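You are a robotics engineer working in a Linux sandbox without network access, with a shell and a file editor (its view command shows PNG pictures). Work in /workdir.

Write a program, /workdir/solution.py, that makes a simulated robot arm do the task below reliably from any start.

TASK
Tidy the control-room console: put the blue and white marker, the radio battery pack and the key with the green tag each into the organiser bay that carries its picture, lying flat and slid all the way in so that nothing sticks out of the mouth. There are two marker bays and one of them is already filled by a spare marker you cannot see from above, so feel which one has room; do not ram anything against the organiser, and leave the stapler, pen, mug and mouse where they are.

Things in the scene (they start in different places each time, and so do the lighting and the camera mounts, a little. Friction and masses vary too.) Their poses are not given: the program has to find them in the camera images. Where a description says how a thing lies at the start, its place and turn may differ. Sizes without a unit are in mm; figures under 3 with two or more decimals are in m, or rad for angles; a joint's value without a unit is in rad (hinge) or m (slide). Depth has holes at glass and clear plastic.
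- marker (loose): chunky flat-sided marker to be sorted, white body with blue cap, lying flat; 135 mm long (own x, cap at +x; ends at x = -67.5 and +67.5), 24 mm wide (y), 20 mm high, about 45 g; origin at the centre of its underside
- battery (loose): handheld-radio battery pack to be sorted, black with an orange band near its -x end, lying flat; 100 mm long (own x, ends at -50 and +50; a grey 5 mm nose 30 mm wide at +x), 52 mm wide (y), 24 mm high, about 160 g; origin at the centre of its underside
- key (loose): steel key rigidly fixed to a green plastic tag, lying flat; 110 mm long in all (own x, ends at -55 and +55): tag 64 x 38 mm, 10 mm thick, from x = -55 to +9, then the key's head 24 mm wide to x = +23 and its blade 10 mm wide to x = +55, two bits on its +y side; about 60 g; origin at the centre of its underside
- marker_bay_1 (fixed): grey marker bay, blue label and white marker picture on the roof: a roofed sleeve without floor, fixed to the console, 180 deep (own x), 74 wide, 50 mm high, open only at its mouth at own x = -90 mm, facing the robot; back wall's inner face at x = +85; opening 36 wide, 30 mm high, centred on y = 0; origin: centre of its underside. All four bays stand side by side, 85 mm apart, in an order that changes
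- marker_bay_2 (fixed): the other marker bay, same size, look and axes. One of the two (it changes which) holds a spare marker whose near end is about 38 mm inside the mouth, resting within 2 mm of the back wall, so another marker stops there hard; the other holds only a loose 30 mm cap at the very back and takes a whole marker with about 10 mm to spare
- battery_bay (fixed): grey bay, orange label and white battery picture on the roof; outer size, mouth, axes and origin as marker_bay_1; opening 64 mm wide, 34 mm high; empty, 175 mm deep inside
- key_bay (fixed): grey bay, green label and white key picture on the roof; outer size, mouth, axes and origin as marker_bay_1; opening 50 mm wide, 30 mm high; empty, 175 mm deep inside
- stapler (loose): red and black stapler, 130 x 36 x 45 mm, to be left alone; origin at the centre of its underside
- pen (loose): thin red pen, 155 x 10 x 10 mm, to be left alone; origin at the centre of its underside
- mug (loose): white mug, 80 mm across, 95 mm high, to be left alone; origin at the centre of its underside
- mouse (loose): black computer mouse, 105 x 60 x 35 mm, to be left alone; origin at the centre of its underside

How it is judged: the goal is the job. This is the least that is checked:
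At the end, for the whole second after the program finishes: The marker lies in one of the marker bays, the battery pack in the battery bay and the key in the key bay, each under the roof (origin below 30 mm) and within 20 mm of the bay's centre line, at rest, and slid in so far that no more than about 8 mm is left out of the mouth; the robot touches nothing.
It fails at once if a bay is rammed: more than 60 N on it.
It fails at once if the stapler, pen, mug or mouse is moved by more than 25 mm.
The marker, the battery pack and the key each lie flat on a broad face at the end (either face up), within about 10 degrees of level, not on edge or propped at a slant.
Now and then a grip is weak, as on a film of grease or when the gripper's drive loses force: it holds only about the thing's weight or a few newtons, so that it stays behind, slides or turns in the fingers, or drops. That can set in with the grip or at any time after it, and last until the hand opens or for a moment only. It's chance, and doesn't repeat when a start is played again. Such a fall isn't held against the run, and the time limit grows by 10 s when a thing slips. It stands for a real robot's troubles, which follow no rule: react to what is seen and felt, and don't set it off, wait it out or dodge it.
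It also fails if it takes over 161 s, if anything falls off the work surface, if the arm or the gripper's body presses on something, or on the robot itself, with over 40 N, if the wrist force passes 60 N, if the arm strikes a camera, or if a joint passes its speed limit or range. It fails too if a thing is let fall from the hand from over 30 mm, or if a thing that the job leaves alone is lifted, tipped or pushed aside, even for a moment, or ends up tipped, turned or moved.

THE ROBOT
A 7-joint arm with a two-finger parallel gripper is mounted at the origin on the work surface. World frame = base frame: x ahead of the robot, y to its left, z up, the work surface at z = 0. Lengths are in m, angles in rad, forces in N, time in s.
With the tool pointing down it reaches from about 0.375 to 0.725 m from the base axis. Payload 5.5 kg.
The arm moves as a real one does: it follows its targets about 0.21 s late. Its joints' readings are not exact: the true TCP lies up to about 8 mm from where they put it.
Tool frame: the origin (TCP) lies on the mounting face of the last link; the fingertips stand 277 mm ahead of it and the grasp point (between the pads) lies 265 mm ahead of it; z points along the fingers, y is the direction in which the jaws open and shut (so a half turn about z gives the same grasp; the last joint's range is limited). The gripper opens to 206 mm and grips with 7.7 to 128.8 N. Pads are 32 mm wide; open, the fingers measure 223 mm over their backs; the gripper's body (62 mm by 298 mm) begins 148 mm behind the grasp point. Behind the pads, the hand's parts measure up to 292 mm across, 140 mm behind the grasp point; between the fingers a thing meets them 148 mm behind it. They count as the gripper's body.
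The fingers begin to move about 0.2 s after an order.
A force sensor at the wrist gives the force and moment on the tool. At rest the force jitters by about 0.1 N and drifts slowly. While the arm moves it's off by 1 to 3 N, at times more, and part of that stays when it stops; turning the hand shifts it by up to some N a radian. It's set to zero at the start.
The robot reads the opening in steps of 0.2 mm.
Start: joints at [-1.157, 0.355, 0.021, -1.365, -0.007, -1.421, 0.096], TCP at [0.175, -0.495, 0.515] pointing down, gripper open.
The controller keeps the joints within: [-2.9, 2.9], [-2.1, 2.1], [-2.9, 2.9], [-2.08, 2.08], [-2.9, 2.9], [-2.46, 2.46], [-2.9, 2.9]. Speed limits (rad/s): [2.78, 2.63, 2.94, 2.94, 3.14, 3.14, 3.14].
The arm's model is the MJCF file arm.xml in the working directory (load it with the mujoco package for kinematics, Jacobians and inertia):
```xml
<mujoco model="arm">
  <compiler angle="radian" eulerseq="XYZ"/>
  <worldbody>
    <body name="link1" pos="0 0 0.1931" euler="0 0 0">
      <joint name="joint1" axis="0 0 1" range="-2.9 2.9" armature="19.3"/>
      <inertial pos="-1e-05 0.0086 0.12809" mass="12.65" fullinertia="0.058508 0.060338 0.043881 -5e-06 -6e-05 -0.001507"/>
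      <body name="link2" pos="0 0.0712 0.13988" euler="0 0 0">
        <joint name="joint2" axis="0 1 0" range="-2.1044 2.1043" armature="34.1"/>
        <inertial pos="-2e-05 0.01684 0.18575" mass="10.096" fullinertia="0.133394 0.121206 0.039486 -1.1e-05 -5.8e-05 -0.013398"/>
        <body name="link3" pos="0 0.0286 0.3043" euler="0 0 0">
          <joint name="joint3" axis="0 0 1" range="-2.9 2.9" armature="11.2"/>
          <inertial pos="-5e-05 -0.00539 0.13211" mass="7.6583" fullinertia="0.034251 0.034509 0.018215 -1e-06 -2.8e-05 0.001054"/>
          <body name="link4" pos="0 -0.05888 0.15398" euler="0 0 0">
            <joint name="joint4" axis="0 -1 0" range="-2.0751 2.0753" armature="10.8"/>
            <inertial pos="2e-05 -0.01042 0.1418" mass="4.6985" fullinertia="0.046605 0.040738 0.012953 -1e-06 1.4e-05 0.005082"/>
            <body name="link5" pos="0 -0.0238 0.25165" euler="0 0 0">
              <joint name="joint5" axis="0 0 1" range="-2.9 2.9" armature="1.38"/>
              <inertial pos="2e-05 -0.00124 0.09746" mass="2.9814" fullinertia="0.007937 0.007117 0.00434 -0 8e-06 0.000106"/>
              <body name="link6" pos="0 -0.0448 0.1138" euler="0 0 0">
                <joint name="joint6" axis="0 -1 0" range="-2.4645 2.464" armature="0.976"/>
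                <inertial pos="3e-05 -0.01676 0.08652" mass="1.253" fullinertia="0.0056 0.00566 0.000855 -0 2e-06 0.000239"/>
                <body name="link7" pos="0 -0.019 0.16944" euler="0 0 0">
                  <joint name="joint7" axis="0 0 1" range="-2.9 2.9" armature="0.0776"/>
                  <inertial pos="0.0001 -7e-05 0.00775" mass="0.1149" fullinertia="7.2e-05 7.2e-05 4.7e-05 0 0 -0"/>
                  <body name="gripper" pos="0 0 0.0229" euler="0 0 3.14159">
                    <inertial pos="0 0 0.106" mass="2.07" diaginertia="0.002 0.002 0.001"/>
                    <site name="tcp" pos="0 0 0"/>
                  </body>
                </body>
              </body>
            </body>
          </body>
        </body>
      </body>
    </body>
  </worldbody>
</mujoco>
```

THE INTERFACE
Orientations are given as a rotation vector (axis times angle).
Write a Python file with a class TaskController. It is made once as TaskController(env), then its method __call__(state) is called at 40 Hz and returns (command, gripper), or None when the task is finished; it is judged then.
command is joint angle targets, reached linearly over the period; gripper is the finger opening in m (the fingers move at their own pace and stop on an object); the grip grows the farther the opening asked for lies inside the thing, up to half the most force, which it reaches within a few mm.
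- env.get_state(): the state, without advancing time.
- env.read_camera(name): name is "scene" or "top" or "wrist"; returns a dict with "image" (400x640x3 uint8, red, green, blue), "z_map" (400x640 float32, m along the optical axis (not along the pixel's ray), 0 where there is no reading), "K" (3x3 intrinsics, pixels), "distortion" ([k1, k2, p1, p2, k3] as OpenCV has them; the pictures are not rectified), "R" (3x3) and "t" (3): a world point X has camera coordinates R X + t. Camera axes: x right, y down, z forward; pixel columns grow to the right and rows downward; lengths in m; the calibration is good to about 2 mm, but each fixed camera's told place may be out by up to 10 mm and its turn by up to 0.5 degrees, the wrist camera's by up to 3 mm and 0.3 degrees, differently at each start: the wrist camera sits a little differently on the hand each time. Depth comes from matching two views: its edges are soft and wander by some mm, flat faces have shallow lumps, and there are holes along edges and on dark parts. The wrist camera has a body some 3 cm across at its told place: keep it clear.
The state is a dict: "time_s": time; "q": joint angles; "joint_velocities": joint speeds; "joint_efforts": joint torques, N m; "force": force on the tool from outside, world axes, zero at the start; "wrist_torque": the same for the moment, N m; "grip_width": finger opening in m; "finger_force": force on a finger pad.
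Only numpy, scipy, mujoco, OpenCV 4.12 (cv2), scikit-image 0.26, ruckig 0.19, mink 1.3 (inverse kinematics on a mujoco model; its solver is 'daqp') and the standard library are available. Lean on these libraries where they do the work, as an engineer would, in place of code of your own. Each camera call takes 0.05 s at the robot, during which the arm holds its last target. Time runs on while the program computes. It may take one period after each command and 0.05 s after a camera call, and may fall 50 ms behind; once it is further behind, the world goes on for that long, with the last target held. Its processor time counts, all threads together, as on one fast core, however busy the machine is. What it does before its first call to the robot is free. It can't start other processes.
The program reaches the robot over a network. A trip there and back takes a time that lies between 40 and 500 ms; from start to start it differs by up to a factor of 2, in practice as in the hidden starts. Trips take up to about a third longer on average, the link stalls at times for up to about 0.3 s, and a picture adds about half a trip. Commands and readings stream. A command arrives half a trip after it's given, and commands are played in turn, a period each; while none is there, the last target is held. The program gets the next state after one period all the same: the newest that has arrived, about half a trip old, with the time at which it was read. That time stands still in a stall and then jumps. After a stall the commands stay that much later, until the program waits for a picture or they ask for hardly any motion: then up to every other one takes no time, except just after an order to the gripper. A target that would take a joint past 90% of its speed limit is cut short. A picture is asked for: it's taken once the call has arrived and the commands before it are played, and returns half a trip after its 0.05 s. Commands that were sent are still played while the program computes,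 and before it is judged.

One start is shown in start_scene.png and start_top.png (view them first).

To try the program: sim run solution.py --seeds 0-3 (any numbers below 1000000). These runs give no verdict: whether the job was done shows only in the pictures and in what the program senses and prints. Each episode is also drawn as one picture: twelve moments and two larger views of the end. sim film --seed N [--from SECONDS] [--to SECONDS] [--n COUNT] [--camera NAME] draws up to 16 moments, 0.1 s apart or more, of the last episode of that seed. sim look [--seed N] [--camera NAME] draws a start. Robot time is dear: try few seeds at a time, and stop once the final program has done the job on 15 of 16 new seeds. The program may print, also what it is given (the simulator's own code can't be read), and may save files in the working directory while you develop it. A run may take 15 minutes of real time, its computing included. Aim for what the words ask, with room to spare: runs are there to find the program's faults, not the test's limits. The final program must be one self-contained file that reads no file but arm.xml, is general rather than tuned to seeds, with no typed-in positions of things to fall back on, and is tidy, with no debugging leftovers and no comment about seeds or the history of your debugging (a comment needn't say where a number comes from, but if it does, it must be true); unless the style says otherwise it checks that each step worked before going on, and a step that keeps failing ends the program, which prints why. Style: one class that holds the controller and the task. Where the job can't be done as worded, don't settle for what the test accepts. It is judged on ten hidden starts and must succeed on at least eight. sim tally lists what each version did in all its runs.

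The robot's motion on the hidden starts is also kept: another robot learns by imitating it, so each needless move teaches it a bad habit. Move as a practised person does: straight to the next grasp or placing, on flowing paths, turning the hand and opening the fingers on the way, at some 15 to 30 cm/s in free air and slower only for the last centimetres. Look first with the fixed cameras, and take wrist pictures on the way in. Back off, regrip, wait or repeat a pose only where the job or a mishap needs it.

View /workdir/start_scene.png

View /workdir/start_top.png

```bash
cd /workdir; ls -la; cat arm.xml | head -5; sim --help; sim run --help; sim look --help; sim film --help; nproc; python -V
```

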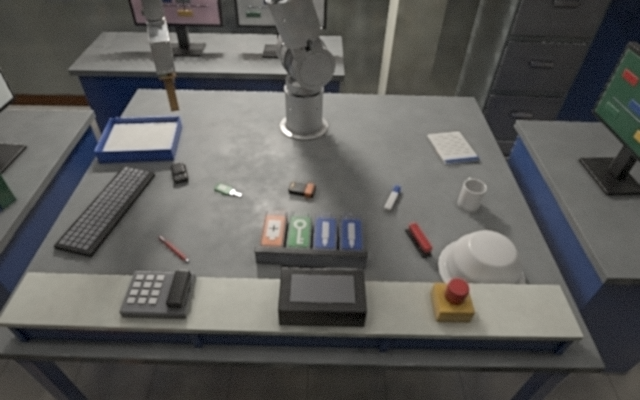

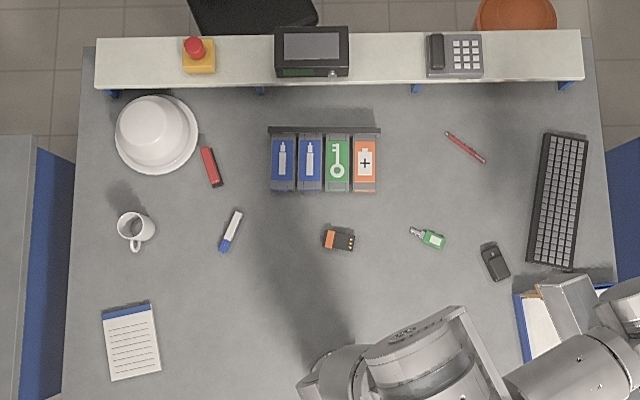

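```text
total 692
drwxr-xr-x  3 agent agent   4096 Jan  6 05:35 .
drwxr-xr-x 23 root  root    4096 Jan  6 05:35 ..
-rw-r--r--  1 agent agent   2418 Jan  1  1970 arm.xml
drwxr-xr-x  2 agent agent   4096 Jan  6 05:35 pics
-rw-r--r--  1 agent agent 331017 Jan  1  1970 start_scene.png
-rw-r--r--  1 agent agent 356462 Jan  1  1970 start_top.png
<mujoco model="arm">
  <compiler angle="radian" eulerseq="XYZ"/>
  <worldbody>
    <body name="link1" pos="0 0 0.1931" euler="0 0 0">
      <joint name="joint1" axis="0 0 1" range="-2.9 2.9" armature="19.3"/>
usage: sim [-h] {run,look,film,tally} ...

positional arguments:
  {run,look,film,tally}

options:
  -h, --help            show this help message and exit
usage: sim run [-h] [--seeds SEEDS] [--film] program

positional arguments:
  program

options:
  -h, --help     show this help message and exit
  --seeds SEEDS
  --film
usage: sim look [-h] [--seed SEED] [--camera CAMERA]

options:
  -h, --help       show this help message and exit
  --seed SEED
  --camera CAMERA
usage: sim film [-h] [--seed SEED] [--from START] [--to STOP] [--n N]
                [--camera CAMERA]

options:
  -h, --help       show this help message and exit
  --seed SEED
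  --from START
  --to STOP
  --n N
  --camera CAMERA
4
Python 3.13.15
```

```bash
cd /workdir; for s in 1 2 3 4 5 6; do sim look --seed $s --camera top; done; sim look --seed 1 --camera wrist; ls pics
cat > probe.py <<'E'
import numpy as np, pickle, time, os
class TaskController:
    def __init__(s, env):
        s.env=env; s.n=0
        d={'state':env.get_state()}
        for c in ('top','scene','wrist'):
            d[c]=env.read_camera(c); print(c, env.get_state()['time_s'])
        os.makedirs('data',exist_ok=True)
        k=len(os.listdir('data'))
        pickle.dump(d,open(f'data/p{k}.pkl','wb'))
        if k==0:
            print(d['state'])
            for c in ('top','scene','wrist'): print(c,{k:v for k,v in d[c].items() if k not in('image','z_map')})
    def __call__(s,st):
        return None
E
sim run probe.py --seeds 0-7
```

```text
picture: /workdir/pics/look_1.png
picture: /workdir/pics/look_2.png
picture: /workdir/pics/look_3.png
picture: /workdir/pics/look_4.png
picture: /workdir/pics/look_5.png
picture: /workdir/pics/look_6.png
picture: /workdir/pics/look_7.png
look_1.png
look_2.png
look_3.png
look_4.png
look_5.png
look_6.png
look_7.png
seed 0: ran (3.75 s)
  peaks (forces smoothed over 0.04 s; joint_speed as a share of its limit): {'wrist_N': 0.06, 'joint_speed': 0.0}
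  printed:
    top 0.5333
    scene 1.35
    wrist 2.225
seed 1: ran (3.95 s)
  peaks (forces smoothed over 0.04 s; joint_speed as a share of its limit): {'wrist_N': 0.06, 'joint_speed': 0.0}
  printed:
    top 0.5917
    scene 1.3167
    wrist 2.3667
seed 2: ran (3.25 s)
  peaks (forces smoothed over 0.04 s; joint_speed as a share of its limit): {'wrist_N': 0.06, 'joint_speed': 0.0}
  printed:
    top 0.4417
    scene 1.0917
    wrist 1.7333
    {'time_s': 0.0, 'q': array([-1.15647671,  0.35517954,  0.02126872, -1.36593039, -0.0073444 ,
           -1.42148235,  0.09550389]), 'joint_velocities': array([ 9.60955379e-04,  4.18003545e-04,  7.36652321e-04, -1.30613804e-03,
            6.64969852e-04,  3.58958761e-04,  8.23643465e-06]), 'joint_efforts': array([-7.47463091e-03, -7.26452093e+01, -3.49623616e+00,  2.89350489e+01,
           -2.16222221e+00,  7.16154253e-02, -1.25823624e-03]), 'force': array([0., 0., 0.]), 'wrist_torque': array([ 0.00137409,  0.00716873, -0.00390436]), 'finger_force': 0.0, 'grip_width': 0.205514}
    top {'K': array([[473.97457621,   0.        , 321.64758905],
           [  0.        , 473.97457621, 204.79647891],
           [  0.        ,   0.        ,   1.        ]]), 'distortion': array([-0.00065921,  0.        ,  0.        ,  0.        ,  0.        ]), 'R': array([[ 0.01385517, -0.99969083,  0.02064643],
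           [-0.98990564, -0.01662642, -0.14074938],
           [ 0.14104914, -0.01848791, -0.98982995]]), 't': array([0.05200611, 0.54286538, 1.43326977])}
    scene {'K': array([[422.98835629,   0.        , 314.30055008],
           [  0.        , 422.98835629, 200.08740787],
           [  0.        ,   0.        ,   1.        ]]), 'distortion': array([-0.02729856,  0.        ,  0.        ,  0.        ,  0.        ]), 'R': array([[ 0.00544681,  0.99990711, -0.01249432],
           [ 0.70731229, -0.0126846 , -0.7067874 ],
           [-0.70688023, -0.00498764, -0.70731567]]), 't': array([-0.06718439, -0.36266411,  1.89198606])}
    wrist {'K': array([[448.05702574,   0.        , 318.9608893 ],
           [  0.        , 448.05702574, 202.93014535],
           [  0.        ,   0.        ,   1.        ]]), 'distortion': array([-0.10499117,  0.        ,  0.        ,  0.        ,  0.        ]), 'R': array([[-0.94240975, -0.3344588 , -0.0010827 ],
           [-0.32609527,  0.91811459,  0.22522762],
           [-0.07433531,  0.21260977, -0.97430557]]), 't': array([0.00076626, 0.48193938, 0.61930601])}
seed 3: ran (3.9 s)
  peaks (forces smoothed over 0.04 s; joint_speed as a share of its limit): {'wrist_N': 0.06, 'joint_speed': 0.0}
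  printed:
    top 0.6
    scene 1.3667
    wrist 2.3417
seed 4: ran (3.98 s)
  peaks (forces smoothed over 0.04 s; joint_speed as a share of its limit): {'wrist_N': 0.06, 'joint_speed': 0.0}
  printed:
    top 0.6417
    scene 1.6
    wrist 2.4167
seed 5: ran (3.72 s)
  peaks (forces smoothed over 0.04 s; joint_speed as a share of its limit): {'wrist_N': 0.06, 'joint_speed': 0.0}
  printed:
    top 0.5833
    scene 1.3417
    wrist 2.15
seed 6: ran (3.66 s)
  peaks (forces smoothed over 0.04 s; joint_speed as a share of its limit): {'wrist_N': 0.06, 'joint_speed': 0.0}
  printed:
    top 0.4833
    scene 1.3833
    wrist 2.1083
seed 7: ran (3.42 s)
  peaks (forces smoothed over 0.04 s; joint_speed as a share of its limit): {'wrist_N': 0.06, 'joint_speed': 0.0}
  printed:
    top 0.5167
    scene 1.2333
    wrist 1.8917
8 run
```

```bash
cd /workdir; ls data; cat > v.py <<'E'
import pickle,cv2,numpy as np,glob
fs=sorted(glob.glob('data/p*.pkl'))
ims=[pickle.load(open(f,'rb'))['top']['image'][:,:,::-1] for f in fs]
ims+=[cv2.imread(f'pics/look_{i}.png') for i in range(1,7)]
print([i.shape for i in ims])
ims=ims[:len(fs)]
while len(ims)%2: ims.append(ims[0]*0)
cv2.imwrite('m.png',np.vstack([np.hstack(ims[i:i+2]) for i in range(0,len(ims),2)]))
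E
python v.py
```

View /workdir/m.png

View /workdir/pics/look_7.png

```text
p0.pkl
p1.pkl
p2.pkl
p3.pkl
p4.pkl
p5.pkl
p6.pkl
p7.pkl
[(400, 640, 3), (400, 640, 3), (400, 640, 3), (400, 640, 3), (400, 640, 3), (400, 640, 3), (400, 640, 3), (400, 640, 3), (400, 640, 3), (400, 640, 3), (400, 640, 3), (400, 640, 3), (400, 640, 3), (400, 640, 3)]
```

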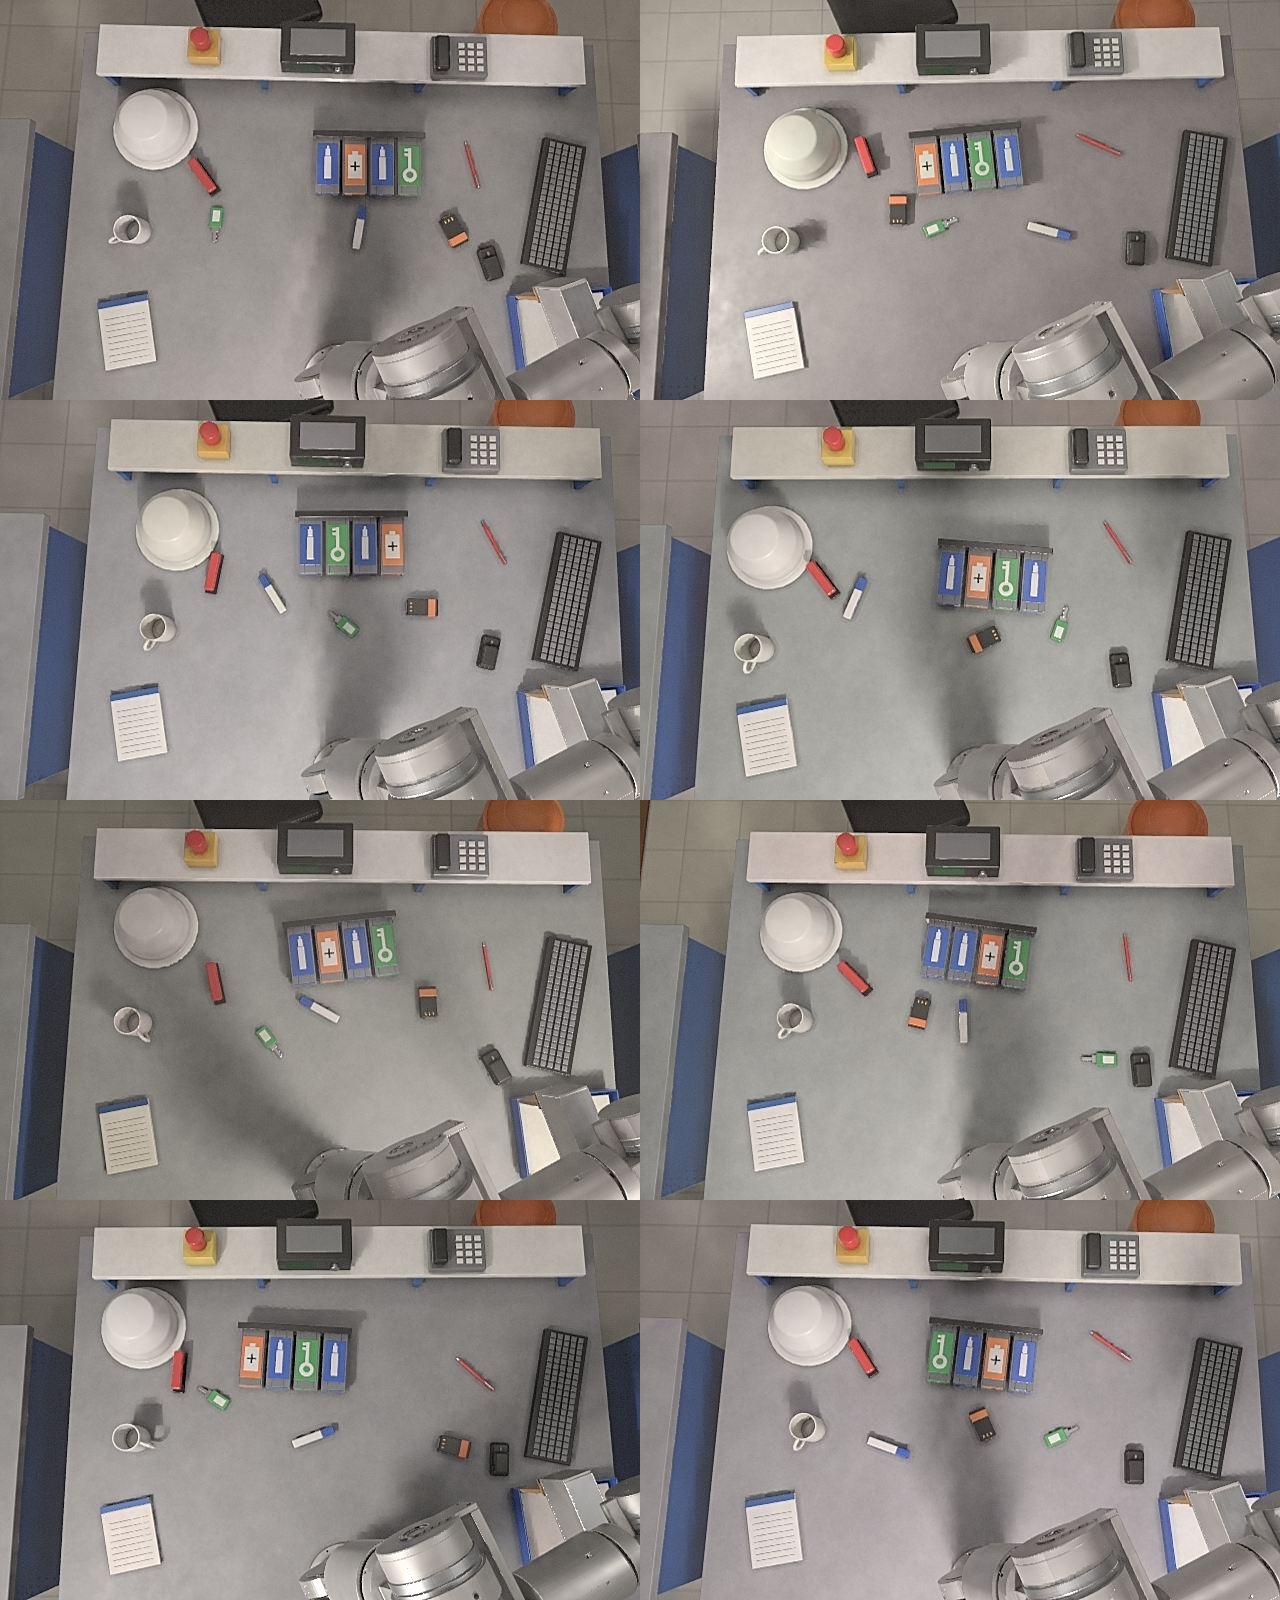

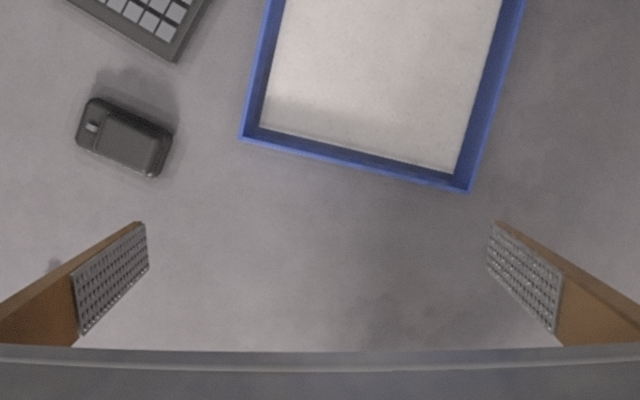

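```bash
cd /workdir; cat > g.py <<'E'
import pickle,cv2,numpy as np,glob,mujoco
np.set_printoptions(precision=4,suppress=True)
m=mujoco.MjModel.from_xml_path('arm.xml');d=mujoco.MjData(m)
def fk(q):
    d.qpos[:]=q;mujoco.mj_kinematics(m,d);return d.site_xpos[0].copy(),d.site_xmat[0].reshape(3,3).copy()
def cloud(c):
    u,v=np.meshgrid(np.arange(640.),np.arange(400.))
    n=cv2.undistortPoints(np.stack([u,v],-1).reshape(-1,1,2),c['K'],c['distortion']).reshape(400,640,2)
    z=c['z_map'];X=np.dstack([n*z[...,None],z]);return (X-c['t'])@c['R']
def ortho(c,z,x0,x1,y0,y1,res):
    X,Y=np.meshgrid(np.arange(x1,x0,-res),np.arange(y1,y0,-res),indexing='ij')
    P=np.stack([X,Y,X*0+z],-1).reshape(-1,3)
    uv=cv2.projectPoints(P,cv2.Rodrigues(c['R'])[0],c['t'],c['K'],c['distortion'])[0].reshape(*X.shape,2).astype('f4')
    H=cloud(c)[...,2].astype('f4');H[c['z_map']==0]=-1
    return cv2.remap(c['image'],uv,None,cv2.INTER_CUBIC),cv2.remap(H,uv,None,cv2.INTER_NEAREST)
def hcol(h,lo=-.01,hi=.07):
    o=cv2.applyColorMap(np.clip((h-lo)/(hi-lo)*255,0,255).astype('u1'),cv2.COLORMAP_TURBO);o[h==-1]=0;return o
if __name__=='__main__':
  for f in sorted(glob.glob('data/p*.pkl')):
    D=pickle.load(open(f,'rb'));p,R=fk(D['state']['q']);w=D['wrist']
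    print(R.T@(-w['R'].T@w['t']-p),(R.T@w['R'].T).ravel(),w['K'][0],w['distortion'][0], -D['top']['R'].T@D['top']['t'],-D['scene']['R'].T@D['scene']['t'])
  print(p,R)
  D=pickle.load(open('data/p0.pkl','rb'))
  a,h=ortho(D['top'],.03,.3,1.,-.55,.55,.001)
  cv2.imwrite('m.png',np.vstack([a[...,::-1],hcol(h)]))
  w=D['wrist'];X=cloud(w);p,R=fk(D['state']['q']);T=(X-p)@R
  cv2.imwrite('m2.png',np.vstack([w['image'][...,::-1],hcol(np.where(w['z_map']>0,X[...,2],-1)),hcol(np.where(w['z_map']>0,T[...,2],-1),.1,.3)]))
E
python g.py
```

View /workdir/m.png

View /workdir/m2.png

```text
[ 0.0842 -0.0009  0.0201] [ 0.0012 -0.9745 -0.2243  1.      0.0014 -0.0007  0.001  -0.2243  0.9745] [448.057    0.     318.9609] -0.10499116655858215 [0.3345 0.0875 1.494 ] [1.5943 0.072  1.0811]
[ 0.0842 -0.0009  0.0201] [ 0.0012 -0.9745 -0.2243  1.      0.0014 -0.0007  0.001  -0.2243  0.9745] [448.057    0.     318.9609] -0.10499116655858215 [0.3196 0.0725 1.4842] [1.5808 0.0424 1.0571]
[ 0.0842 -0.0009  0.0201] [ 0.0012 -0.9745 -0.2243  1.      0.0014 -0.0007  0.001  -0.2243  0.9745] [448.057    0.     318.9609] -0.10499116655858215 [0.3471 0.071  1.4941] [1.5948 0.0575 1.0826]
[ 0.0842 -0.0009  0.0201] [ 0.0012 -0.9745 -0.2243  1.      0.0014 -0.0007  0.001  -0.2243  0.9745] [448.057    0.     318.9609] -0.10499116655858215 [0.342  0.0604 1.4664] [1.5763 0.0626 1.0993]
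[ 0.0842 -0.0009  0.0201] [ 0.0012 -0.9745 -0.2243  1.      0.0014 -0.0007  0.001  -0.2243  0.9745] [448.057    0.     318.9609] -0.10499116655858215 [0.357 0.058 1.48 ] [1.5789 0.0602 1.0912]
[ 0.0842 -0.0009  0.0201] [ 0.0012 -0.9745 -0.2243  1.      0.0014 -0.0007  0.001  -0.2243  0.9745] [448.057    0.     318.9609] -0.10499116655858215 [0.3214 0.0588 1.4859] [1.592  0.0813 1.0857]
[ 0.0842 -0.0009  0.0201] [ 0.0012 -0.9745 -0.2243  1.      0.0014 -0.0007  0.001  -0.2243  0.9745] [448.057    0.     318.9609] -0.10499116655858215 [0.3316 0.083  1.4747] [1.5845 0.053  1.0835]
[ 0.0842 -0.0009  0.0201] [ 0.0012 -0.9745 -0.2243  1.      0.0014 -0.0007  0.001  -0.2243  0.9745] [448.057    0.     318.9609] -0.10499116655858215 [0.3154 0.0609 1.4693] [1.5694 0.0488 1.0577]
[ 0.175  -0.4948  0.515 ] [[ 0.3333 -0.9428 -0.0003]
 [-0.9428 -0.3333  0.001 ]
 [-0.001  -0.0001 -1.    ]]
```

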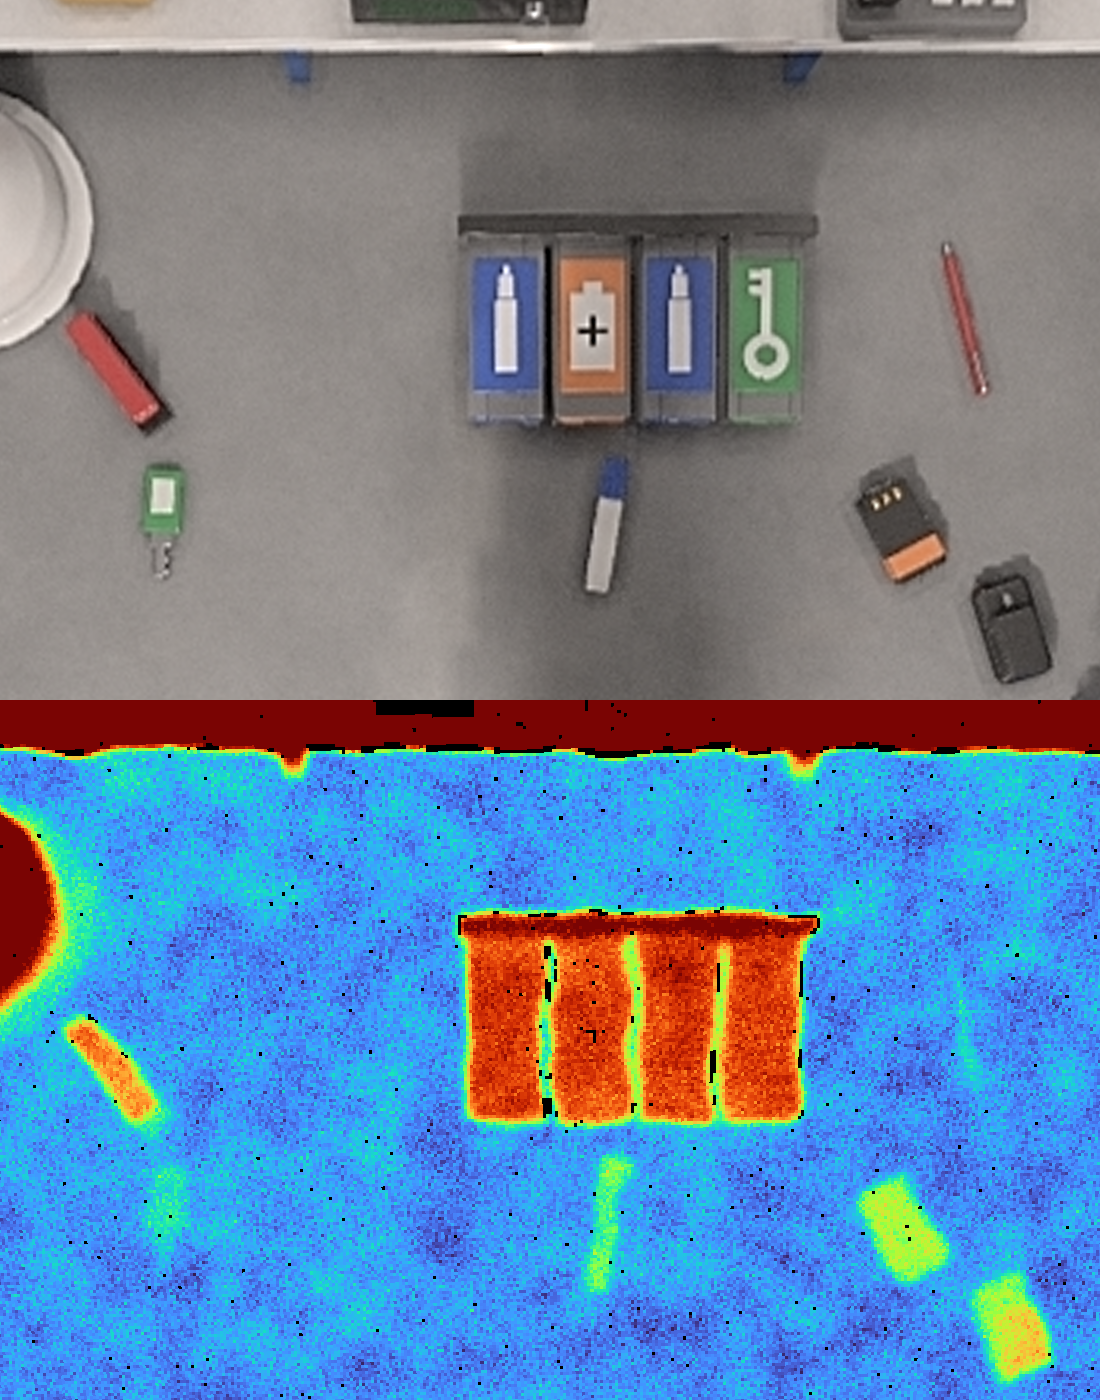

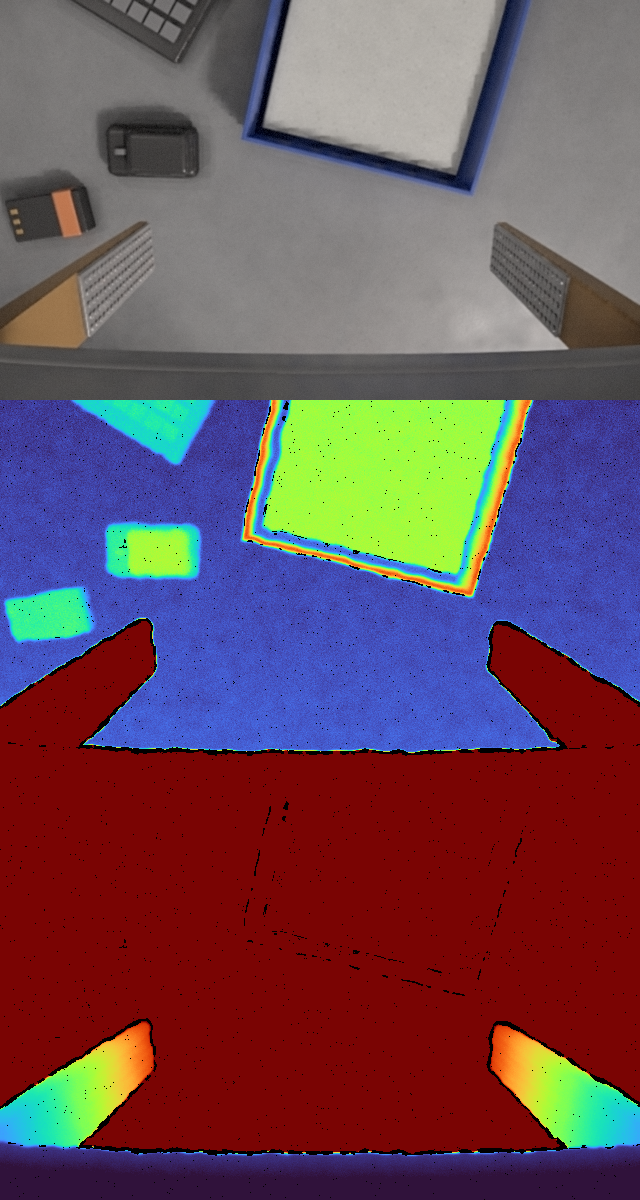

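```bash
cd /workdir; cat > g2.py <<'E'
from g import *
rows=[]
for f in sorted(glob.glob('data/p*.pkl')):
    D=pickle.load(open(f,'rb'))
    a,h=ortho(D['top'],.03,.25,.9,-.6,.6,.002)
    hsv=cv2.cvtColor(cv2.GaussianBlur(a,(0,0),1),cv2.COLOR_RGB2HSV)
    H=hsv[...,0].copy();S=hsv[...,1]
    o=cv2.cvtColor(np.dstack([H,S*0+255,np.where(S>70,255,S)]).astype('u1'),cv2.COLOR_HSV2BGR)
    rows.append(o)
    n,l,st,c=cv2.connectedComponentsWithStats((S>70).astype('u1'))
    print(f,'table',np.median(h).round(4),np.median(a.reshape(-1,3),0),'maxh',np.percentile(h[:150,:100],99))
    for i in range(1,n):
        if st[i,4]>40: print('   ',np.round([.9-c[i,1]*.002,.6-c[i,0]*.002],3),st[i,4]*4,np.median(hsv[l==i],0),np.median(h[l==i]-np.median(h)).round(3))
cv2.imwrite('m.png',np.vstack([np.hstack(rows[i:i+2]) for i in range(0,8,2)]))
D=pickle.load(open('data/p0.pkl','rb'))
im=D['wrist']['image'][200:360,:,::-1]
cv2.imwrite('m2.png',cv2.resize(np.hstack([im[:,:180],im[:,460:]]),None,fx=4,fy=4,interpolation=cv2.INTER_CUBIC))
E
python g2.py | head -70; python -c "
import mink,inspect;print(inspect.signature(mink.solve_ik));print(inspect.signature(mink.FrameTask));print(inspect.signature(mink.PostureTask));print(inspect.signature(mink.ConfigurationLimit))"
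```

View /workdir/m.png

View /workdir/m2.png

```text
data/p0.pkl table 0.0067 [140. 134. 131.] maxh 0.1371814
    [ 0.676 -0.045] 7332 [ 10. 105. 158.] 0.049
    [ 0.674 -0.129] 6048 [114. 114. 125.] 0.051
    [ 0.684 -0.413] 2008 [  1. 100. 136.] 0.004
    [0.674 0.044] 6248 [114. 120. 145.] 0.052
    [ 0.688 -0.197] 812 [ 60.  75. 130.] 0.051
    [ 0.697 -0.234] 932 [ 61.  75. 135.] 0.051
    [0.631 0.435] 5052 [  1. 133. 165.] 0.036
    [ 0.621 -0.197] 200 [ 59.  75. 124.] 0.051
    [ 0.62  -0.234] 212 [ 60.  75. 133.] 0.053
    [ 0.575 -0.04 ] 352 [ 9. 81. 70.] 0.019
    [ 0.522 -0.064] 852 [114. 108. 102.] 0.016
    [0.479 0.387] 320 [ 61.  81. 146.] 0.011
    [ 0.444 -0.365] 2300 [ 10. 120. 171.] 0.023
    [ 0.272 -0.579] 772 [ 15.  88. 160.] 0.298
    [ 0.262 -0.523] 592 [115.  97. 144.] 0.037
data/p1.pkl table -0.0066 [142. 135. 131.] maxh 0.12997398
    [0.696 0.382] 5420 [  1. 138. 204.] 0.035
    [ 0.679 -0.071] 6308 [112. 115. 171.] 0.049
    [ 0.713 -0.353] 2456 [  2. 106. 145.] 0.001
    [0.666 0.101] 6480 [112. 119. 180.] 0.051
    [ 0.699 -0.001] 1580 [ 61.  86. 153.] 0.051
    [0.663 0.186] 6800 [ 10. 106. 211.] 0.05
    [0.689 0.037] 1244 [ 61.  85. 155.] 0.051
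    [0.644 0.012] 164 [ 57.  78. 141.] 0.049
    [0.621 0.011] 724 [ 60.  79. 152.] 0.05
    [0.548 0.276] 2176 [ 10.  116.  189.5] 0.025
    [0.465 0.146] 308 [ 61.  79. 159.] 0.013
    [ 0.43  -0.233] 944 [113. 100. 157.] 0.014
    [ 0.259 -0.556] 852 [ 15.  92. 159.] 0.306
data/p2.pkl table 0.0086 [156. 152. 151.] maxh 0.14063966
    [ 0.731 -0.456] 1992 [  1. 103. 151.] 0.006
    [ 0.716 -0.138] 6676 [ 10. 103. 173.] 0.049
    [ 0.712 -0.052] 5760 [113. 108. 119.] 0.05
    [0.709 0.121] 5732 [113. 112. 146.] 0.05
    [0.727 0.055] 1372 [ 61.  85. 147.] 0.049
    [0.735 0.016] 1676 [ 61.  87. 145.] 0.051
    [0.68  0.033] 184 [ 58.  79. 135.] 0.048
    [0.614 0.422] 5280 [  1. 127. 179.] 0.033
    [0.656 0.034] 684 [ 61.  80. 141.] 0.049
    [0.589 0.261] 860 [113. 105. 144.] 0.01
    [ 0.517 -0.263] 2020 [ 10. 113. 180.] 0.017
    [0.462 0.014] 368 [ 61.  81. 117.] 0.005
    [ 0.257 -0.581] 448 [ 15.   82.  157.5] 0.3
    [ 0.256 -0.533] 220 [114.  89. 141.] 0.036
data/p3.pkl table 0.0064 [154. 152. 147.] maxh 0.092349365
    [ 0.733 -0.428] 1984 [  2.  102.5 157. ] 0.003
    [0.635 0.092] 6280 [113.  112.5 132. ] 0.051
    [0.629 0.003] 7288 [ 10.  99. 186.] 0.05
    [0.625 0.49 ] 4964 [  1. 136. 183.] 0.037
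    [ 0.609 -0.167] 5860 [113. 105. 176.] 0.051
    [ 0.636 -0.101] 704 [ 60.  73. 167.] 0.051
    [ 0.629 -0.063] 636 [ 60.  75. 163.] 0.052
    [0.608 0.367] 1004 [113. 107. 153.] 0.018
    [ 0.566 -0.056] 200 [ 60.   75.  153.5] 0.049
    [ 0.562 -0.095] 176 [ 60.  75. 161.] 0.047
    [ 0.477 -0.245] 272 [ 61.   77.  158.5] 0.007
    [0.42  0.018] 2060 [ 11. 118. 151.] 0.02
    [ 0.263 -0.578] 888 [ 15.  84. 161.] 0.294
    [ 0.258 -0.52 ] 292 [113.  90. 149.] 0.025
data/p4.pkl table 0.004 [143. 139. 134.] maxh 0.1296399
    [ 0.718 -0.052] 4916 [115.  90. 148.] 0.05
    [ 0.762 -0.153] 744 [ 60.  74. 136.] 0.051
    [0.71  0.033] 6164 [ 10.  97. 187.] 0.05
    [0.696 0.119] 5512 [114. 100. 147.] 0.049
    [ 0.738 -0.118] 192 [ 60.  71. 144.] 0.05
    [ 0.673 -0.461] 1716 [  2.  97. 149.] 0.009
    [0.606 0.386] 4996 [  1. 120. 150.] 0.035
    [ 0.582 -0.273] 1964 [ 10. 101. 159.] 0.02
    [0.548 0.103] 704 [114.  92. 147.] 0.015
(configuration: mink.configuration.Configuration, tasks: Sequence[mink.tasks.task.BaseTask], dt: float, solver: str, damping: float = 1e-12, safety_break: bool = False, limits: Optional[Sequence[mink.limits.limit.Limit]] = None, constraints: Optional[Sequence[mink.tasks.task.Task]] = None, **kwargs) -> numpy.ndarray
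(frame_name: 'str | int', frame_type: 'str', position_cost: 'npt.ArrayLike', orientation_cost: 'npt.ArrayLike', gain: 'float' = 1.0, lm_damping: 'float' = 0.0)
(model: 'mujoco.MjModel', cost: 'npt.ArrayLike', gain: 'float' = 1.0, lm_damping: 'float' = 0.0)
(model: mujoco._structs.MjModel, gain: float = 0.95, min_distance_from_limits: float = 0.0)
```

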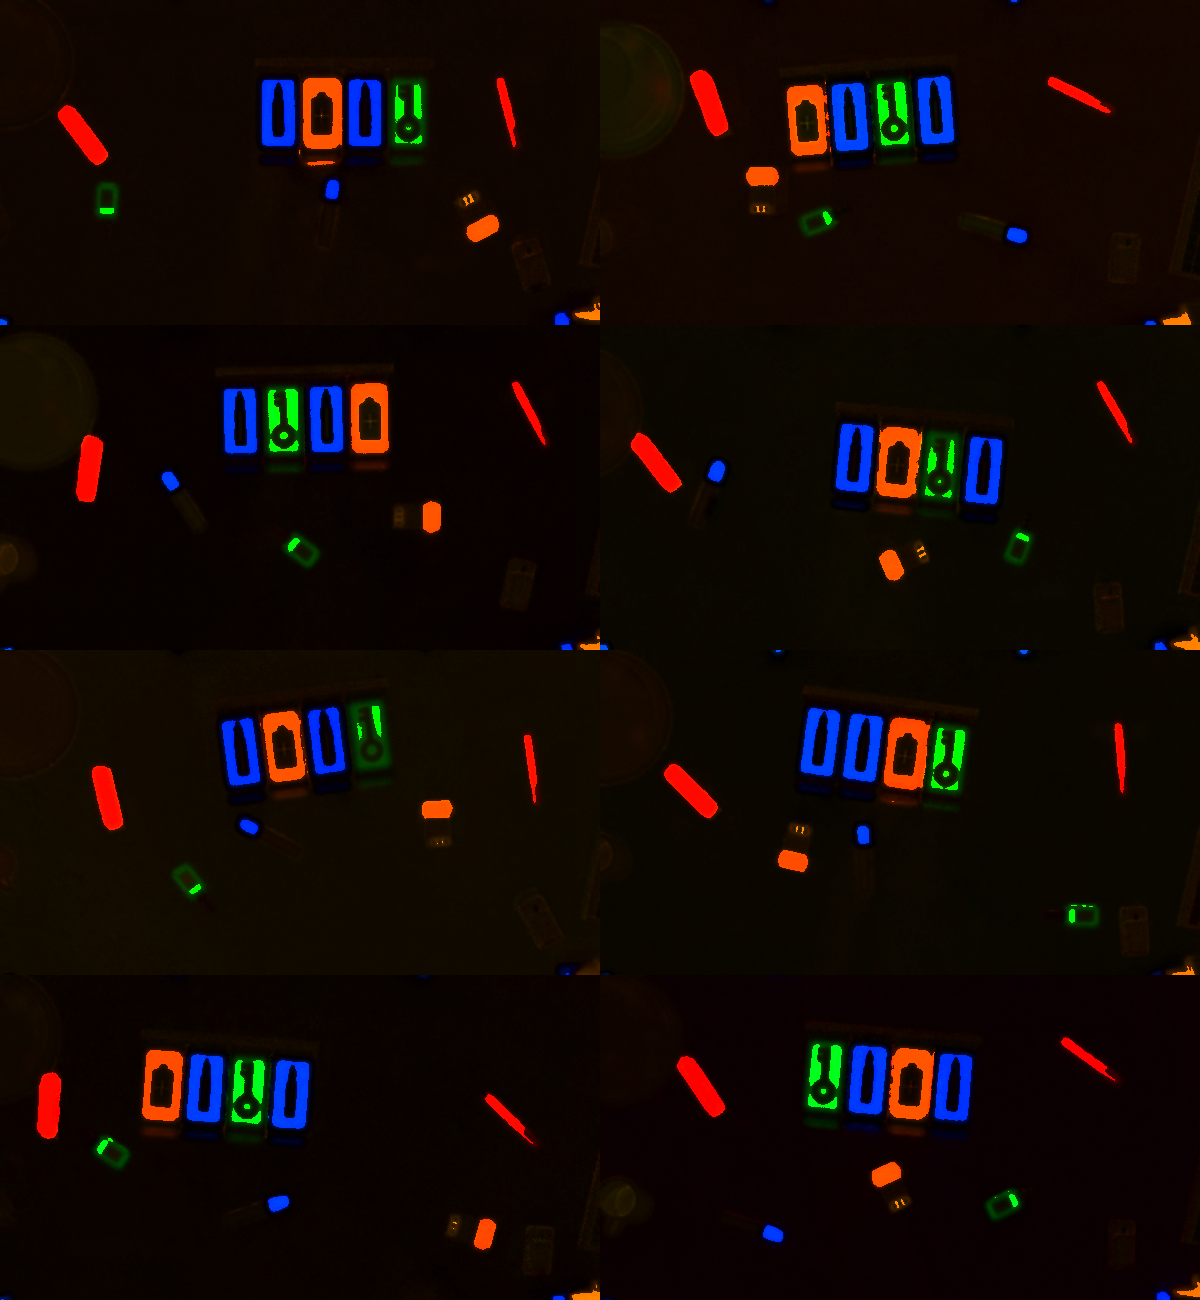

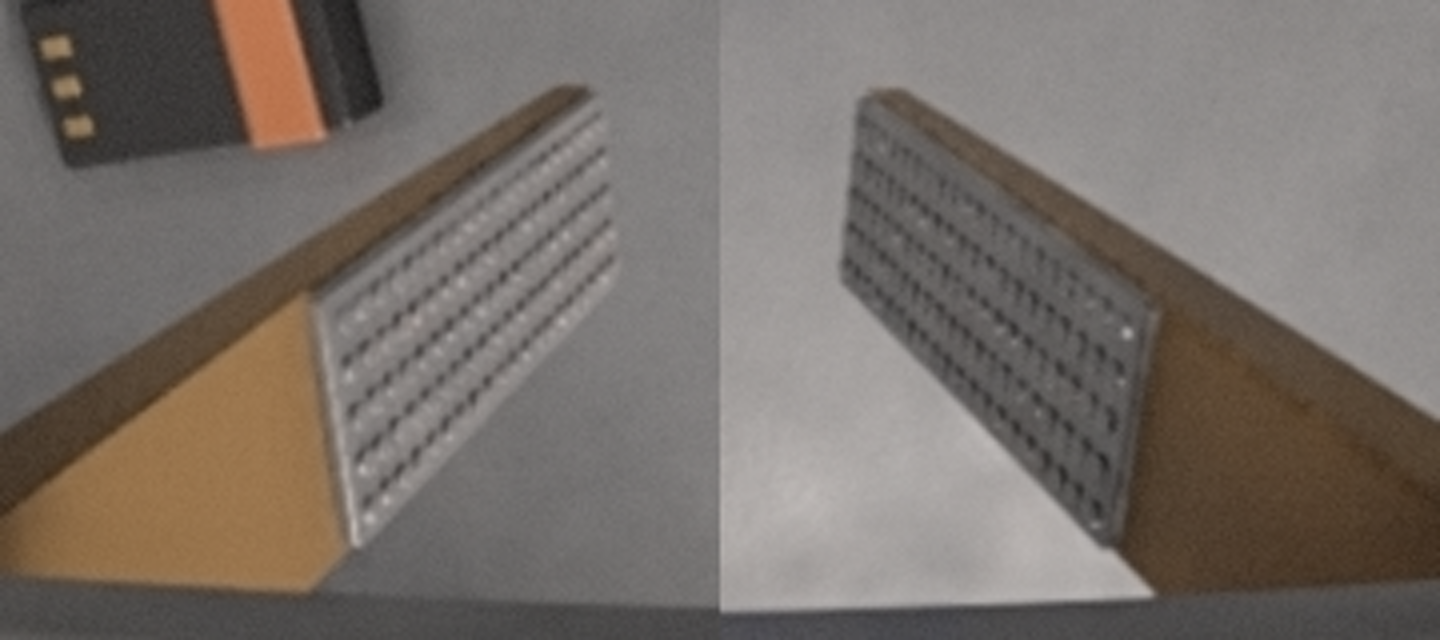

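```bash
cd /workdir; cat > core.py <<'E'
import cv2
import mink
import mujoco
import numpy as np
import ruckig
from scipy.optimize import minimize
from scipy.spatial.transform import Rotation

DT = 0.025
FINGER = 0.277
HUES = {"marker": 113, "battery": 10, "key": 61}
ITEMS = {
    "marker": dict(length=0.135, width=0.024, height=0.020, body=(-0.0675, 0.0675), colour=(0.0275, 0.0675)),
    "battery": dict(length=0.100, width=0.052, height=0.024, body=(-0.050, 0.045), colour=(-0.044, -0.020)),
    "key": dict(length=0.110, width=0.038, height=0.010, body=(-0.055, 0.009), colour=(-0.055, 0.009)),
}
def wrap(a): return (a + np.pi) % (2 * np.pi) - np.pi
def axes(yaw):
    c, s = np.cos(yaw), np.sin(yaw)
    return np.array([[c, s], [-s, c]])

class Core:
    def __init__(self, env):
        cv2.setNumThreads(1)
        self.env = env
        self.model = mujoco.MjModel.from_xml_path("arm.xml")
        self.data = mujoco.MjData(self.model)
        self.ik = mink.Configuration(self.model)
        self.tool_task = mink.FrameTask("tcp", "site", 10.0, 5.0)
        self.posture_task = mink.PostureTask(self.model, [0.001, 0.001, 0.1, 0.001, 0.001, 0.001, 0.001])
        self.limits = [mink.ConfigurationLimit(self.model, min_distance_from_limits=0.03)]
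        self.state = env.get_state()
        self.q = self.state["q"].copy()
        self.ik.update(self.q)
        self.pose = self._hand_pose(self.q)
        self.opening = self.state["grip_width"]
        self.task = self._run()
    def __call__(self, state):
        self.state = state
        return next(self.task, None)
    def _tool_frame(self, q):
        self.data.qpos[:] = q
        mujoco.mj_kinematics(self.model, self.data)
        return self.data.site_xpos[0].copy(), self.data.site_xmat[0].reshape(3, 3).copy()
    def _hand_pose(self, q):
        p, R = self._tool_frame(q)
        tip = p + FINGER * R[:, 2]
        bearing = np.arctan2(tip[1], tip[0])
        return np.r_[tip, bearing + wrap(np.arctan2(R[1, 0], R[0, 0]) - bearing), np.arcsin(R[2, 0])]
    def _command(self, pose):
        R = Rotation.from_euler("ZYX", [pose[3], -pose[4], np.pi]).as_matrix()
        self.tool_task.set_target(mink.SE3.from_rotation_and_translation(mink.SO3.from_matrix(R), pose[:3] - FINGER * R[:, 2]))
        twist = pose[3] - np.arctan2(pose[1], pose[0])
        posture = self.q.copy()
        posture[2] = SW * np.sign(twist) * max(0.0, abs(twist) - 2.0) ** 2
        self.posture_task.set_target(posture)
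        for _ in range(2):
            v = mink.solve_ik(self.ik, [self.tool_task, self.posture_task], 1.0, "daqp", 1e-4, limits=self.limits)
            self.ik.integrate_inplace(v, 1.0)
        self.q, self.pose = self.ik.q, np.array(pose)
        return self.q.copy(), self.opening
    def _move(self, *legs):
        start, clock, plan, last, braking = self.pose.copy(), 0.0, [], self.pose.copy(), 0.0
        for target, speed in legs:
            step = np.asarray(target) - last
            length = np.linalg.norm(step * [1, 1, 1, 0.14, 0.4])
            if length < 1e-5: continue
            job = ruckig.InputParameter(1)
            job.target_position, job.max_velocity, job.max_acceleration, job.max_jerk = [length], [speed], [0.7], [5.0]
            profile = ruckig.Trajectory(1)
            ruckig.Ruckig(1).calculate(job, profile)
            ramp = profile.duration - length / profile.at_time(profile.duration / 2)[1][0]
            clock -= min(braking, ramp)
            plan.append((clock, profile, step / length))
            clock, last, braking = clock + profile.duration, np.asarray(target), ramp
        for t in np.arange(DT, clock + DT, DT):
            yield self._command(start + sum(d * p.at_time(np.clip(t - t0, 0, p.duration))[0][0] for t0, p, d in plan))
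    def _hold(self, seconds):
        for _ in range(round(seconds / DT)):
            yield self.q.copy(), self.opening
SW=0.2
E
cat > iktest.py <<'E'
import core,numpy as np,time
np.set_printoptions(precision=3,suppress=True)
class Env:
    def get_state(s): return dict(q=np.array([-1.157, 0.355, 0.021, -1.365, -0.007, -1.421, 0.096]),grip_width=.2)
class T(core.Core):
    def _run(s): yield
for sw in (.2,-.2):
  core.SW=sw
  for tgt in ([.45,0,.003,3.14,0],[.6,0,.003,-3.14,0]):
    c=T(Env());t=time.time();Q=np.array([q for q,_ in c._move((tgt,.28))]);print(sw,tgt,Q[-1],np.abs(np.diff(Q,axis=0)).max(0)*40,c._hand_pose(Q[-1]),(time.time()-t)/len(Q))
for r in (.38,.4,.42,.44,.46,.48,.5,.52,.54,.7,.74):
  o=[]
  for tilt in (0,.05,.1,.15,.2,.25):
    c=T(Env());tgt=[r,0,.004,0,tilt];Q=np.array([q for q,_ in c._move((tgt,.28))]);o.append(Q[-1][3])
  print(r,np.array(o))
E
python iktest.py
```

```text
0.2 [0.45, 0, 0.003, 3.14, 0] [-0.117  0.398  0.284 -2.042 -0.165 -0.723 -2.87 ] [0.467 0.202 0.442 0.491 0.256 0.289 1.097] [ 0.45   0.     0.003  3.14  -0.   ] 0.00016899304847194723
0.2 [0.6, 0, 0.003, -3.14, 0] [ 0.359  0.924 -0.571 -1.283  0.511 -1.079  2.87 ] [1.26  0.934 1.627 0.954 1.392 0.357 1.26 ] [ 0.6   -0.     0.003 -3.14  -0.   ] 0.00016363710165023804
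-0.2 [0.45, 0, 0.003, 3.14, 0] [-0.114  0.399  0.28  -2.041 -0.164 -0.722 -2.87 ] [0.963 0.363 1.747 0.491 1.088 0.289 1.293] [ 0.45   0.     0.003  3.14  -0.   ] 0.00016216872489615663
-0.2 [0.6, 0, 0.003, -3.14, 0] [ 0.358  0.923 -0.569 -1.283  0.51  -1.078  2.87 ] [1.694 0.933 1.952 1.001 1.39  0.355 1.266] [ 0.6   -0.     0.003 -3.139 -0.   ] 0.00015970692038536072
0.38 [-2.045 -2.045 -2.045 -2.045 -2.045 -2.045]
0.4 [-2.045 -2.045 -2.045 -2.045 -2.045 -2.045]
0.42 [-2.034 -2.045 -2.045 -2.045 -2.045 -2.045]
0.44 [-1.977 -2.045 -2.045 -2.045 -2.045 -2.045]
0.46 [-1.92  -1.989 -2.045 -2.045 -2.045 -2.045]
0.48 [-1.86  -1.932 -2.002 -2.045 -2.045 -2.045]
0.5 [-1.8   -1.873 -1.945 -2.016 -2.045 -2.045]
0.52 [-1.738 -1.812 -1.886 -1.959 -2.032 -2.045]
0.54 [-1.674 -1.75  -1.825 -1.9   -1.974 -2.045]
0.7 [-1.059 -1.168 -1.269 -1.365 -1.456 -1.544]
0.74 [-0.848 -0.978 -1.095 -1.203 -1.303 -1.398]
```

```bash
cd /workdir; sed -i 's/"site", 10.0, 5.0/"site", 100.0, 5.0/; s/^SW=0.2/SW=0.45/' core.py
cat > p2_body.py <<'E'
import pickle
def cloud(c):
    u,v=np.meshgrid(np.arange(640.),np.arange(400.))
    n=cv2.undistortPoints(np.stack([u,v],-1).reshape(-1,1,2),c['K'],c['distortion']).reshape(400,640,2)
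    z=c['z_map'];X=np.dstack([n*z[...,None],z]);return (X-c['t'])@c['R']
class TaskController(Core):
    def __call__(s,st):
        r=super().__call__(st)
        s.log.append((st,s.pose.copy(),s.q.copy(),s.opening,s.tag))
        if r is None: pickle.dump((s.log,s.pics),open(f'data/e_{abs(s.pics[0][1]["t"][0]):.5f}.pkl','wb'))
        return r
    log=[];pics=[];tag=''
    def pic(s,n,name):
        c=s.env.read_camera(n);s.pics.append((name,c,s.env.get_state(),s.pose.copy(),len(s.log)));return c
    def blob(s,c,hue,zlo,zhi):
        X=cloud(c);hsv=cv2.cvtColor(c['image'],cv2.COLOR_RGB2HSV).astype(int)
        ok=(c['z_map']>0)&(X[...,0]>.33)&(X[...,0]<.85)&(abs(X[...,1])<.48)
        z0=np.median(X[ok,2])
        m=(abs(hsv[...,0]-hue)<(5 if hue<20 else 12))&(hsv[...,1]>55)&ok&(X[...,2]-z0>zlo)&(X[...,2]-z0<zhi)
        m=cv2.morphologyEx(m.astype('u1'),cv2.MORPH_CLOSE,np.ones((3,3)))
        n,l,st,_=cv2.connectedComponentsWithStats(m);i=1+np.argmax(st[1:,4]);P=X[(l==i)&ok][:,:2]
        return P.mean(0),z0,X,ok
    def _run(s):
        top=s.pic('top','top');s.pic('wrist','home')
        ms=s.blob(top,113,.04,.06)[0]
        for k,zl in (('battery',.01),('key',-.002),('marker',.005)):
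            p=s.blob(top,HUES[k],zl,.033)[0];print(k,p)
            s.tag='go';s.opening=.08
            yield from s._move(([p[0]-.03,p[1],.11,0,0],.28))
            c=s.pic('wrist',k+'_moving');yield from s._hold(.4);s.pic('wrist',k)
        b=s.blob(top,10,.04,.06)[0]
        s.opening=0.0
        yield from s._move(([b[0]-.19,b[1],.07,0,0],.28));yield from s._hold(1.5)
        c=s.pic('wrist','bay')
        yield from s._move(([b[0]-.15,ms[1],.07,0,0.15],.28));yield from s._hold(.5)
        c=s.pic('wrist','bay2')
        X=cloud(top)
        best=None
        for y in np.arange(-.2,.21,.02):
            m=(abs(X[...,0]-.45)<.05)&(abs(X[...,1]-y)<.05)&(top['z_map']>0);v=np.percentile(X[m,2],98)
            if best is None or v<best[0]:best=(v,y)
        y=best[1]
        yield from s._move(([.45,y,.07,0,0],.28),([.45,y,.02,0,0],.1));yield from s._hold(.6)
        c=s.pic('wrist','table');X=cloud(c);m=(c['z_map']>0)&(abs(X[...,0]-.48)<.03)&(abs(X[...,1]-y)<.04)&(X[...,2]<.012);z0=np.median(X[m,2]);print('table',z0)
        yield from s._move(([.45,y,z0+.005,0,0],.05));yield from s._hold(.6)
        f0=s.state['force'].copy();s.tag='touch'
        while s.state['force'][2]-f0[2]<2 and s.pose[2]>z0-.008:
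            yield s._command(s.pose-[0,0,.002*DT,0,0])
        yield from s._hold(.8);print('touch',s.pose,s._hand_pose(s.state['q']),s.state['force']-f0)
        s.pic('wrist','touch');s.tag='up'
        yield from s._move(([.45,y,.07,0,0],.2));s.tag='open';s.opening=.06;yield from s._hold(1.5);s.pic('wrist','open')
E
cat core.py p2_body.py > probe.py; sim run probe.py --seeds 0-2
```

```text
seed 0: ran (36.68 s, 0.13 s of it while the program computed)
  peaks (forces smoothed over 0.04 s; joint_speed as a share of its limit): {'wrist_N': 50.74, 'joint_speed': 0.29}
  printed:
    battery [0.4206617  0.01866123]
    key [ 0.46602505 -0.23918678]
    marker [0.60859407 0.37000001]
    table -0.0026701300663482695
    touch [ 0.45        0.12       -0.00572013  0.          0.        ] [ 4.49986736e-01  1.20200904e-01 -4.31461808e-03  3.31231879e-04
     -1.90349405e-04] [-9.92402747  0.97390495 50.15538962]
seed 1: ran (36.39 s, 0.13 s of it while the program computed)
  peaks (forces smoothed over 0.04 s; joint_speed as a share of its limit): {'wrist_N': 52.26, 'joint_speed': 0.27}
  printed:
    battery [0.55045698 0.27936526]
    key [0.46295229 0.15879112]
    marker [ 0.43121685 -0.23724676]
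    table -0.0028715851982472965
    touch [ 0.45       -0.06       -0.00557159  0.          0.        ] [ 4.50041755e-01 -5.96813735e-02 -4.20462094e-03 -1.37808306e-04
     -1.44225098e-04] [-9.20240819  5.24008828 49.75605612]
seed 2: ran (32.02 s, 0.08 s of it while the program computed)
  peaks (forces smoothed over 0.04 s; joint_speed as a share of its limit): {'wrist_N': 35.67, 'joint_speed': 0.23}
  printed:
    battery [ 0.44505932 -0.36657474]
    key [0.498087  0.3863726]
    marker [ 0.52327379 -0.06407488]
    table -0.003956293869352499
    touch [ 4.50000000e-01  8.00000000e-02 -5.45629387e-03  0.00000000e+00
     -6.16297582e-33] [ 4.50011872e-01  8.02708716e-02 -4.19786989e-03  4.81044818e-04
     -9.02017789e-05] [-7.16576204  0.9432172  35.17414745]
seed 0 drawn, picture: /workdir/pics/film_11_0.png
seed 1 drawn, picture: /workdir/pics/film_11_1.png
seed 2 drawn, picture: /workdir/pics/film_11_2.png
3 run
```

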